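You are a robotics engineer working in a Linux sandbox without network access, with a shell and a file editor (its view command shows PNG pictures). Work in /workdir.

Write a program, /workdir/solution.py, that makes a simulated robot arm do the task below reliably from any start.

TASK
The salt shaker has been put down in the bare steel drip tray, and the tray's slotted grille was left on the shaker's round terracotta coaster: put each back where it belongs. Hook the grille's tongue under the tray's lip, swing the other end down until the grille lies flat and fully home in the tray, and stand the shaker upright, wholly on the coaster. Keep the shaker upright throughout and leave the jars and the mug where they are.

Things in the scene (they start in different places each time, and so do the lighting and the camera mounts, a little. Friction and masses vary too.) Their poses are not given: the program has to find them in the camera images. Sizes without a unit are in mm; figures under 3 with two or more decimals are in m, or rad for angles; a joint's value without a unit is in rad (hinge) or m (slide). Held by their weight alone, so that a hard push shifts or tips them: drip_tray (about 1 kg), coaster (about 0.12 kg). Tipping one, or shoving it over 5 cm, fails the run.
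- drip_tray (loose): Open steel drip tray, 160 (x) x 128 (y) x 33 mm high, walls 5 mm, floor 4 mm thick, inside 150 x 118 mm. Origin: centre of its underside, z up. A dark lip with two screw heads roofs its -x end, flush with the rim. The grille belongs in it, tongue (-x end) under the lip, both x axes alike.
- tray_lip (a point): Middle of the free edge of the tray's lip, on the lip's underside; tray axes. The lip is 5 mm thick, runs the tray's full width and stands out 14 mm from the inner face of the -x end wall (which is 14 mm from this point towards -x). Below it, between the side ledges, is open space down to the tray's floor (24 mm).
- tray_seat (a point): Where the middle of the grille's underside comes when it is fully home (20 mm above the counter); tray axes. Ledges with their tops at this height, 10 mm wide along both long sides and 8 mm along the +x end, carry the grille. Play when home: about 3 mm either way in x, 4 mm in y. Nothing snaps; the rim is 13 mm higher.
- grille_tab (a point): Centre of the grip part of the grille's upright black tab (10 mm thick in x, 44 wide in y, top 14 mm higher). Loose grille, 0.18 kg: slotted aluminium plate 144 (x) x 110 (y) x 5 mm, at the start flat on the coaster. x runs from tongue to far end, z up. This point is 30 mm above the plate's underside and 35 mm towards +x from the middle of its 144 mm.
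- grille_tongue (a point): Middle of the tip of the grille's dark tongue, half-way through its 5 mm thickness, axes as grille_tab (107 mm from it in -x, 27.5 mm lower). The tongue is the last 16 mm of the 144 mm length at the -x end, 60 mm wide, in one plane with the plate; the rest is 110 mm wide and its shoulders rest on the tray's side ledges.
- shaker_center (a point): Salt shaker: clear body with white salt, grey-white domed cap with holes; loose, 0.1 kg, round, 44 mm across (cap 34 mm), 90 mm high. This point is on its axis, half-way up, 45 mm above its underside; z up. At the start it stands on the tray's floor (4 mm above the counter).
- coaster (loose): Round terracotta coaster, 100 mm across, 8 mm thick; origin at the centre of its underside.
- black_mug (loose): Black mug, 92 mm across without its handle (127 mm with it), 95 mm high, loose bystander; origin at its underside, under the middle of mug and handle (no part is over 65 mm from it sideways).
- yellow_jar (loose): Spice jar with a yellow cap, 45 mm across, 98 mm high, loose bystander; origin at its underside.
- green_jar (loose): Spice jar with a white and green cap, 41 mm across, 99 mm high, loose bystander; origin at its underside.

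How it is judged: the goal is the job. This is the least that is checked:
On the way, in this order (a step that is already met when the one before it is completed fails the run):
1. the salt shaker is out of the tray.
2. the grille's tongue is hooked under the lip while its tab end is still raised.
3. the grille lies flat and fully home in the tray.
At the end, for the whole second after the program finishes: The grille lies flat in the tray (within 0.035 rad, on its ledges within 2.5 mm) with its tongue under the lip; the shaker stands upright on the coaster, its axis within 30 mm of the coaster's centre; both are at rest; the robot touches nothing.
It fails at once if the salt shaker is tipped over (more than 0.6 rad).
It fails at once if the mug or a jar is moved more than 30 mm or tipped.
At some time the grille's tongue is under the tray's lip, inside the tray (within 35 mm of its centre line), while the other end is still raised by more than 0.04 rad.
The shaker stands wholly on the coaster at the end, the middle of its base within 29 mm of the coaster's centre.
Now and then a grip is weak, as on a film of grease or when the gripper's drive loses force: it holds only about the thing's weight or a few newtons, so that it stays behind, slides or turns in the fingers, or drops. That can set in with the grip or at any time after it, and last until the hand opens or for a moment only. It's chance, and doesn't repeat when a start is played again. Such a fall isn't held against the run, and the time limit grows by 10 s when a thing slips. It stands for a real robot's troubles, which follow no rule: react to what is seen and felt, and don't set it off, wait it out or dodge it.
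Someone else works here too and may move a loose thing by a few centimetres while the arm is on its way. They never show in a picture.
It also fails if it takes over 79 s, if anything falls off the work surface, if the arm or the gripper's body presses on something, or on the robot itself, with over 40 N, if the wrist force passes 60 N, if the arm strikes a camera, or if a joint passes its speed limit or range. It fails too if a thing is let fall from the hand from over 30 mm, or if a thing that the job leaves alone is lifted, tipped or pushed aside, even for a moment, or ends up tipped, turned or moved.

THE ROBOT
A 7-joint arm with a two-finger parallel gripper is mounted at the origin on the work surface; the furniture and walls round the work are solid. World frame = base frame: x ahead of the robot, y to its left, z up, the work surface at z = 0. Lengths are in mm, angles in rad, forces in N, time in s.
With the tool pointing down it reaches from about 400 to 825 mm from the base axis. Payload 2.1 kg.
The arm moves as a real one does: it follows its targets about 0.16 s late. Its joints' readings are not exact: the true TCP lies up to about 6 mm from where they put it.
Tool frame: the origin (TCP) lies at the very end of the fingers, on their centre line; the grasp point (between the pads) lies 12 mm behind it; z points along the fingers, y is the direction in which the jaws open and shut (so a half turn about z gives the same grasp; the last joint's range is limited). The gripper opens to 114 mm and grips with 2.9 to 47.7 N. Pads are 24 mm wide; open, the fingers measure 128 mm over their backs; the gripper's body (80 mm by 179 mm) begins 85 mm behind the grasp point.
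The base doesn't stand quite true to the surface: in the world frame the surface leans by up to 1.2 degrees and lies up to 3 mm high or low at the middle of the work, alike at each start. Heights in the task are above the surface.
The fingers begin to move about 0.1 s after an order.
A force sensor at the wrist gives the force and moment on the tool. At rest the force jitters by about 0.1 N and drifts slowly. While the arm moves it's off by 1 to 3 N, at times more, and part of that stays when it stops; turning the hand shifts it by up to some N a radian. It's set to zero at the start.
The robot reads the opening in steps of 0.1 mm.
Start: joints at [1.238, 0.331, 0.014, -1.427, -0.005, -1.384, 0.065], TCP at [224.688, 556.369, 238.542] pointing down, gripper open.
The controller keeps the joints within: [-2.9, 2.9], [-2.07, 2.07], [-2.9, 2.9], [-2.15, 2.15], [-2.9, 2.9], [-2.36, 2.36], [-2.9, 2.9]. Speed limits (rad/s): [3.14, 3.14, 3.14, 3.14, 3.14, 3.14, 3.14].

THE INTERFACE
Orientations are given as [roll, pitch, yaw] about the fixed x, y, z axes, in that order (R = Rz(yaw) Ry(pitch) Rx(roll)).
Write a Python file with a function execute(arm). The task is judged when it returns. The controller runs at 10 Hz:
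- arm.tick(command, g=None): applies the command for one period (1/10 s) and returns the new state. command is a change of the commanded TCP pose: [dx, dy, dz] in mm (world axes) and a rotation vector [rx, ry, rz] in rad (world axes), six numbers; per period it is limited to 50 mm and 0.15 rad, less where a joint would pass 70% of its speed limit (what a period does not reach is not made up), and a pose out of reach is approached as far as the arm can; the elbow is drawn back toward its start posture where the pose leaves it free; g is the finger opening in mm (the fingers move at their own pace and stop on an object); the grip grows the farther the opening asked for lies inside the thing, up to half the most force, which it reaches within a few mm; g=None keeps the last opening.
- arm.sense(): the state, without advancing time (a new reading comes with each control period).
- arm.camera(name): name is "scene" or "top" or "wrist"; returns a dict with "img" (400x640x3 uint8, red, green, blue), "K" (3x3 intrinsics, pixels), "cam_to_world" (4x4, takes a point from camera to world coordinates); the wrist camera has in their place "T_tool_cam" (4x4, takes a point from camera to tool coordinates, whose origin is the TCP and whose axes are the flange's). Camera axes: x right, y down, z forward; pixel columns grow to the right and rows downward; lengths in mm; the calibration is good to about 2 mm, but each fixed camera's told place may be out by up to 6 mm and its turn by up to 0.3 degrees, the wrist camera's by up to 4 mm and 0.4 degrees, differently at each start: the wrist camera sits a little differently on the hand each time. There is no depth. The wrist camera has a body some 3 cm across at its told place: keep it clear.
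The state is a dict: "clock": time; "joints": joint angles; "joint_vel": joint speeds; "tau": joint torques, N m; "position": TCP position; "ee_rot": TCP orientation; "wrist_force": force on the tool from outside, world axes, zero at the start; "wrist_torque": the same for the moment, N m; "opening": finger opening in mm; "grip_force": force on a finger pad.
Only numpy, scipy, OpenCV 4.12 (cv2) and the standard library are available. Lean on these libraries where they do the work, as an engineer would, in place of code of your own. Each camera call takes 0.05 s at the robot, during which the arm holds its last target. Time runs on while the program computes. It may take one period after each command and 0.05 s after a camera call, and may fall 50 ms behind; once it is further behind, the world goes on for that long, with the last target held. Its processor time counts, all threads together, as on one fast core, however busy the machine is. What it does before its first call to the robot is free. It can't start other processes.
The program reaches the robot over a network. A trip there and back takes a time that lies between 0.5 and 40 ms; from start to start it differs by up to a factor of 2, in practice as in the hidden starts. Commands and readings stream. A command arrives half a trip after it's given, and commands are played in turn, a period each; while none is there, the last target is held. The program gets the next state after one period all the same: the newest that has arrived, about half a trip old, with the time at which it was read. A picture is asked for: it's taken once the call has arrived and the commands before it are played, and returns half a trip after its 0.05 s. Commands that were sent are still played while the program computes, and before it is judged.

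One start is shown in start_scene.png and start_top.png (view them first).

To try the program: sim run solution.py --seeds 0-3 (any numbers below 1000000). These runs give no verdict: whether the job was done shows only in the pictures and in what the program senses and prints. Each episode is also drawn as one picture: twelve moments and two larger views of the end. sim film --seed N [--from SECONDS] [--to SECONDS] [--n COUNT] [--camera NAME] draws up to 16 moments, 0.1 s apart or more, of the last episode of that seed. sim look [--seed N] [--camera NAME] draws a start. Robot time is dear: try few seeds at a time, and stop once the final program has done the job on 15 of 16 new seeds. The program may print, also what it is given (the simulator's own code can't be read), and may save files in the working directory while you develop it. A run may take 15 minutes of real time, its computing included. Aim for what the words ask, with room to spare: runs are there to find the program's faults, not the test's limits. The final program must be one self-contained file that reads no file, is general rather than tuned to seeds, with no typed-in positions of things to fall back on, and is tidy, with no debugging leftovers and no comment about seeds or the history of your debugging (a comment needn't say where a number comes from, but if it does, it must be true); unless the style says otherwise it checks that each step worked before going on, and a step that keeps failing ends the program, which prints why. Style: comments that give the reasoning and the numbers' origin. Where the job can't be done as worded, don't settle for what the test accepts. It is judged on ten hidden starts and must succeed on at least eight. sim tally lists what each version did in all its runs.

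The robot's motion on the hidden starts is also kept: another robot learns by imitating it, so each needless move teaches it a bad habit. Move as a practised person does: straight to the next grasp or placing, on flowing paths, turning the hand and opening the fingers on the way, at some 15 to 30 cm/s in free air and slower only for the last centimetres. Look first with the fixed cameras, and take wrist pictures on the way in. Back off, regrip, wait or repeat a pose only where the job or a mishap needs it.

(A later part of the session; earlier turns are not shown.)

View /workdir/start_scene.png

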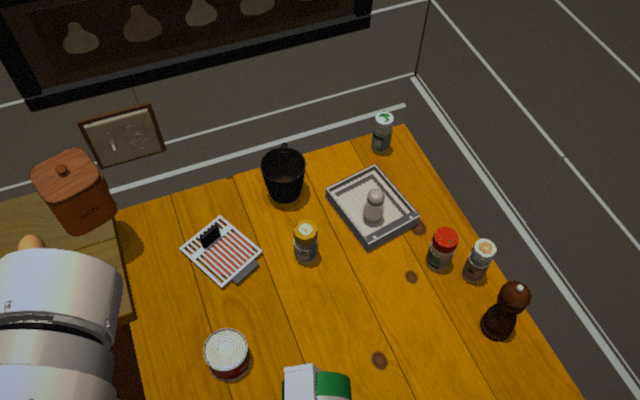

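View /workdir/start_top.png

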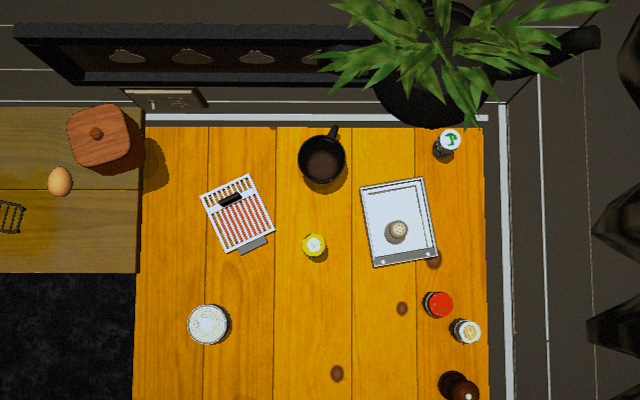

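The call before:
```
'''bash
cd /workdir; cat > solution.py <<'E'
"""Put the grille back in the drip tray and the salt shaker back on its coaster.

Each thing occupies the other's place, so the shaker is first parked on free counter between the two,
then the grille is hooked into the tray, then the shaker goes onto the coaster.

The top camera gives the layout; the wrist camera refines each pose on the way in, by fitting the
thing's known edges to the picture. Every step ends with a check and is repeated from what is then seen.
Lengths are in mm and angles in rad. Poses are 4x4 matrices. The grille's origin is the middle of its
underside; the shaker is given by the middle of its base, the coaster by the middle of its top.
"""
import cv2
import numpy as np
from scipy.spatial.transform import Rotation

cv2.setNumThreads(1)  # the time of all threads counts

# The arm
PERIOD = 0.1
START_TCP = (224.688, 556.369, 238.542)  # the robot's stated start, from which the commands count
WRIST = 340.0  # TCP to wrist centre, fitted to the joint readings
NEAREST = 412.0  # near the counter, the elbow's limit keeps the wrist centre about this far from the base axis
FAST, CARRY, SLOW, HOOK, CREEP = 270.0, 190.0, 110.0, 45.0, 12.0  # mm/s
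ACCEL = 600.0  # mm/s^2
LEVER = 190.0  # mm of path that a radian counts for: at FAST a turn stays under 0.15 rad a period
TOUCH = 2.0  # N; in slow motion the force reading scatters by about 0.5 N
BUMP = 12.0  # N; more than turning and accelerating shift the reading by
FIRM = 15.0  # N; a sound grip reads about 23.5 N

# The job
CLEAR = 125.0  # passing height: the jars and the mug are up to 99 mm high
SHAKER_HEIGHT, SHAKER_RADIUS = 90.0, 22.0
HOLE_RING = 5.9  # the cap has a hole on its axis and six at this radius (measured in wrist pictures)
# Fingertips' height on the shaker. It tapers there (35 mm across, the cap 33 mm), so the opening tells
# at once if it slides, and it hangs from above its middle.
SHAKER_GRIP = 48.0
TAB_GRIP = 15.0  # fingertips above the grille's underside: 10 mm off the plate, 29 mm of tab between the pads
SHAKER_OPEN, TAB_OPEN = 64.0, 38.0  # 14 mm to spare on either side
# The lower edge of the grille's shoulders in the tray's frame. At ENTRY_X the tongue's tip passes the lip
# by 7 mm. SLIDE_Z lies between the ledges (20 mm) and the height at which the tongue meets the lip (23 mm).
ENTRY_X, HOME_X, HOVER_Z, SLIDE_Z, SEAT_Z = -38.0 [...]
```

```text
mount [-1.  -2.  -1.4  0.1  0.1 -0. ] 0.9067796610169492
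1 19.2 [ 395.7 -277.     0.4    2.8   -0.4   15.8] 0.41 0.29
1 19.2 [ 407.4 -289.9   27.5   -0.3   -4.9   16.6] 0.59 0.53
1 19.2 [ 660.4 -143.    19.2    5.8   -1.6 -148.8] 0.27 0.76
1 19.2 [ 639.8 -112.3   -0.6    4.3    5.1 -148.9] 0.24 0.99
1 20.4 [ 406.8 -290.    22.1    1.6   -6.    16.5] 0.81 0.29
1 20.4 [ 406.9 -289.9   22.4    1.9   -6.    16.4] 0.8 0.56
1 20.4 [ 585.8 -178.     3.7   11.9   -3.5 -178.5] 0.18 0.83
1 20.4 [ 342.7 -236.     3.5   -3.8    8.4   18.3] 0.32 1.11
1 21.1 [ 407.  -290.8   22.9    1.7   -6.1   16.2] 0.85 0.28
1 21.1 [ 354.2 -213.3   16.2    4.3   -5.7   16.7] 0.35 0.55
1 21.1 [ 390.9 -231.    26.6   -0.3   -7.1   17. ] 0.47 0.82
1 21.1 [ 415.3 -221.3   35.5   -2.2    2.2 -165.3] 0.39 1.08
mount [-1.8  1.8 -3.2  0.1  0.1 -0. ] 0.7777777777777778
seed 0: ran (27.47 s)
  peaks (forces smoothed over 0.04 s; joint_speed as a share of its limit): {'wrist_N': 10.97, 'joint_speed': 0.48}
  printed:
    top [459.9  29.4   1.1  -0.   -0.  -16.9] [ 435.8 -268.3    8.3   -0.    -0.    20.1] [445.5  44.2   5.1]
    mount [-1.8  1.7 -2.5  0.1  0.1 -0. ] 0.8050847457627118
      tray 2.5 [450.5  29.3   4.3   0.5   0.6 -16.1] 1.0
      cap 2.5 [435.98  42.89  98.6 ] 0.22
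      tray 3.3 [450.9  32.6   5.2   0.1   0.2 -15.8] 1.0
      cap 3.3 [436.79  45.11  99.26] 0.22
      tray 4.2 [451.4  32.7   5.1   0.3   0.2 -15.8] 0.99
      cap 4.2 [437.35  45.18  99.21] 0.22
      arrival [-0.58  0.09 -1.02 -0.   -0.    0.  ]
    closed 35.31 23.603401164582465
      tray 6.2 [450.3  32.2   5.7   0.4   0.3 -16.1] 1.0
      grille 6.2 [ 432.  -264.5    3.9    1.7   -0.2   21. ] 0.99
    set down 7.3 0.9
      cap 7.7 [ 455.16 -118.64   91.71] 0.23
      grille 9.6 [ 432.8 -262.3    4.4    1.6   -1.    21.1] 1.0
      grille 10.3 [ 432.8 -262.9    5.3    1.4   -1.    21.2] 0.99
      arrival [-0.59 -0.01 -0.12  0.   -0.    0.  ]
    closed 9.9 23.794288337230682
      grille 10.9 [ 432.4 -262.8    5.8    1.5   -1.5   21.4] 0.97
      slide [ 0.03  0.05 -0.16  0.   -0.    0.  ] 0.96
      slide [-0.01 -0.04  0.02  0.   -0.   -0.  ] 0.8
      tray 13.6 [452.2  30.1   5.6   0.6   0.3 -15.8] 1.0
    set down 16.2 -1.6
      find grille 16.6 [453.   30.1  23.8   1.1   0.  -15.8] 0.83 1
      tray 16.6 [452.3  31.5   5.1   0.6   0.3 -15.8] 1.0
    home [ 1.   -1.02 -1.28  0.01 -0.    0.  ]
      coaster [ 426.35 -266.79    5.68] 0.95
      cap 18.9 [ 454.66 -118.64   91.71] 0.22
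      coaster [ 426.35 -264.79    5.68] 0.72
      cap 19.7 [ 455.16 -119.14   91.71] 0.22
      arrival [-0.66  0.45 -1.06 -0.   -0.    0.  ]
    closed 35.53 23.636750179880437
    Setting the shaker down: the shaker is slipping.
    set down 21.5 2.1
      cap 21.9 [ 456.96 -117.93   93.75] 0.22
      coaster [ 426.35 -264.79    5.68] 0.72
    off centre 150.01665923967684
    Standing the shaker on the coaster: the shaker is not yet in the middle of the coaster.
      coaster [ 426.35 -264.79    5.68] 0.71
      cap 22.3 [ 456.96 -117.93   93.75] 0.22
      arrival [-1.53  0.64  0.13 -0.   -0.    0.  ]
    closed 34.980000000000004 23.589884948432314
      coaster [ 426.35 -268.79    5.68] 0.68
    set down 25.0 2.7
      cap 25.4 [ 429.27 -269.42   98.31] 0.23
      coaster [ 426.35 -266.79    5.68] 0.52
    off centre 3.927639089025255
    Done: the grille is home and the shaker stands on its coaster.
seed 1: ran (26.97 s, 0.54 s of it while the program computed)
  peaks (forces smoothed over 0.04 s; joint_speed as a share of its limit): {'wrist_N': 15.84, 'joint_speed': 0.47}
  printed:
    top [ 396.8 -285.9    1.1    0.    -0.    15.4] [439.   60.4   8.7   0.   -0.   -9.8] [ 405.6 -287.6    5.1]
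    mount [-1.1 -2.1 -1.5  0.   0.1  0. ] 0.7796610169491526
      tray 3.9 [ 399.6 -287.2    0.5   -0.8   -0.5   16.3] 0.86
      cap 3.9 [ 409.81 -291.21   94.6 ] 0.21
      tray 4.7 [ 401.7 -287.7    2.1   -0.4   -1.2   16.1] 0.91
      cap 4.7 [ 410.89 -292.85   96.38] 0.24
      tray 5.5 [ 402.4 -287.7    0.7    1.    -1.5   16.2] 0.84
      cap 5.5 [ 411.14 -293.36   94.8 ] 0.22
      arrival [-0.64 -0.38 -2.83  0.   -0.    0.  ]
    closed 34.87 22.711161696024647
      tray 7.7 [ 401.3 -287.6   -1.4    0.8   -1.4   16.7] 1.0
      grille 7.7 [437.2  59.   13.1   1.1   0.5  -8.9] 1.0
    set down 8.7 3.4
      cap 9.1 [448.97 -83.53  95.13] 0.2
      grille 11.2 [439.3  55.7  11.7   1.3   0.3  -8.8] 1.0
      grille 12.0 [439.8  56.1  13.    1.2   0.4  -8.9] 1.01
      arrival [ 0.49  0.68  0.23  0.   -0.    0.  ]
    closed 9.9 23.842570781707764
      grille 12.6 [439.6  56.1  12.9   1.2   0.1  -8.9] 1.0
      slide [ 0.11 -0.   -0.05  0.   -0.   -0.  ] 1.01
      slide [ 0.15  0.39 -0.38  0.    0.   -0.  ] 0.87
      tray 15.5 [ 402.3 -286.4   -1.2    1.    -1.4   16.3] 0.93
    set down 17.9 -0.3
      find grille 18.3 [ 401.6 -286.2   16.6    1.4    0.    16.6] 0.68 5
      tray 18.3 [ 401.9 -287.1   -0.7    1.    -1.3   16.2] 1.0
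    home [ 0.28  1.27 -2.75  0.01  0.02  0.01]
      coaster [445.54  52.11  13.04] 0.87
      cap 21.0 [446.97 -84.03  95.13] 0.24
      coaster [447.54  52.11  13.04] 0.77
      cap 21.9 [447.97 -83.53  95.13] 0.21
      arrival [-0.92  0.69 -1.05 -0.   -0.    0.  ]
    closed 35.2 22.93095219467382
      coaster [445.54  52.11  13.04] 0.76
    set down 24.4 2.4
      cap 24.8 [447.11  51.5  105.75] 0.21
      coaster [447.54  52.11  13.04] 0.54
    off centre 0.7420877367179346
    Done: the grille is home and the shaker stands on its coaster.
seed 2: ran (27.83 s)
  peaks (forces smoothed over 0.04 s; joint_speed as a share of its limit): {'wrist_N': 15.91, 'joint_speed': 0.47}
  printed:
    top [449.6  31.8   1.1  -0.    0.  -14.2] [ 422.2 -279.6    8.5   -0.    -0.    -4.1] [451.5  23.1   5.1]
    mount [-2.7  1.1 -0.8 -0.1  0.1  0.1] 0.8220338983050848
      tray 2.5 [439.6  28.    5.4   0.3   0.4 -13.7] 1.01
      cap 2.5 [445.08  27.79  99.34] 0.17
      tray 3.3 [440.7  32.3   6.3   0.3  -0.  -13.3] 0.99
      cap 3.3 [446.16  31.6  100.33] 0.2
      tray 4.2 [440.9  32.7   6.    0.1   0.2 -13.3] 0.95
      cap 4.2 [446.38  31.49  99.99] 0.22
      arrival [-0.18 -0.05 -1.3  -0.    0.    0.  ]
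    closed 34.87 23.63582445863358
      tray 6.3 [439.6  31.9   5.1   0.6  -0.  -13.9] 1.0
      grille 6.3 [ 416.4 -277.7    6.1    0.6   -0.3   -3.2] 0.98
    set down 7.4 1.7
      cap 7.8 [ 455.2  -147.43   92.13] 0.22
      grille 9.9 [ 416.9 -274.1    4.2    1.4   -0.4   -3.4] 1.0
      grille 10.6 [ 417.4 -274.4    5.2    1.5   -0.1   -3.4] 1.0
      arrival [-0.44  0.81 -0.26  0.01  0.    0.  ]
    closed 9.9 23.80489021539688
      grille 11.2 [ 416.6 -274.3    5.6    1.5   -0.2   -3.4] 0.99
    Letting go of the grille: the grip is weak.
    set down 11.9 -3.4
      find grille 12.3 [ 413.8 -274.9    5.2    1.7    0.1   -3.9] 0.98 1
    home [  48.91 -303.93  -16.75    0.02    0.01    0.18]
    Fitting the grille: the grille is not yet home.
      grille 12.8 [ 405.8 -274.9    5.6    1.5    0.1   -3.5] 1.0
      arrival [-0.08 -7.66  3.28  0.   -0.    0.01]
      grille 13.4 [ 405.5 -274.8    5.5    1.5    0.1   -3.6] 1.0
      arrival [ 0.33 -1.41 -0.5  -0.    0.    0.  ]
    closed 9.9 23.84387344121933
      grille 13.9 [ 405.6 -274.8    5.6    1.5   -0.    -3.7] 1.0
      slide [-0.   -0.06 -0.02 -0.   -0.    0.  ] 0.96
      slide [ 0.06  0.49 -0.43 -0.    0.01  0.  ] 0.76
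      tray 16.7 [440.3  31.3   5.3   0.7   0.  -13.5] 1.0
    set down 19.2 -1.5
      find grille 19.6 [439.8  32.8  22.3   1.4   0.4 -13.7] 0.79 1
      tray 19.6 [440.5  32.4   5.7   0.7   0.1 -13.4] 1.0
    home [-0.85  0.47 -3.34  0.01  0.01 -0.  ]
      coaster [ 414.51 -276.31    5.51] 0.92
      cap 21.9 [ 454.2  -147.43   92.13] 0.22
      coaster [ 416.51 -274.31    5.51] 0.82
      cap 22.8 [ 455.2  -146.93   92.13] 0.22
      arrival [-0.87  0.87 -0.97 -0.   -0.    0.  ]
    closed 35.2 23.611315687228682
      coaster [ 414.51 -276.31    5.51] 0.64
    set down 25.3 1.8
      cap 25.7 [ 414.98 -276.01   97.19] 0.23
      coaster [ 416.51 -276.31    5.51] 0.52
    off centre 1.5603779957137094
    Done: the grille is home and the shaker stands on its coaster.
seed 0 drawn, picture: /workdir/pics/film_23_0.png
seed 1 drawn, picture: /workdir/pics/film_23_1.png
seed 2 drawn, picture: /workdir/pics/film_23_2.png
3 run
Traceback (most recent call last):
  File "/workdir/t7.py", line 6, in <module>
    v=V[t];t0=time.time()
      ~^^^
KeyError: 17.4
```

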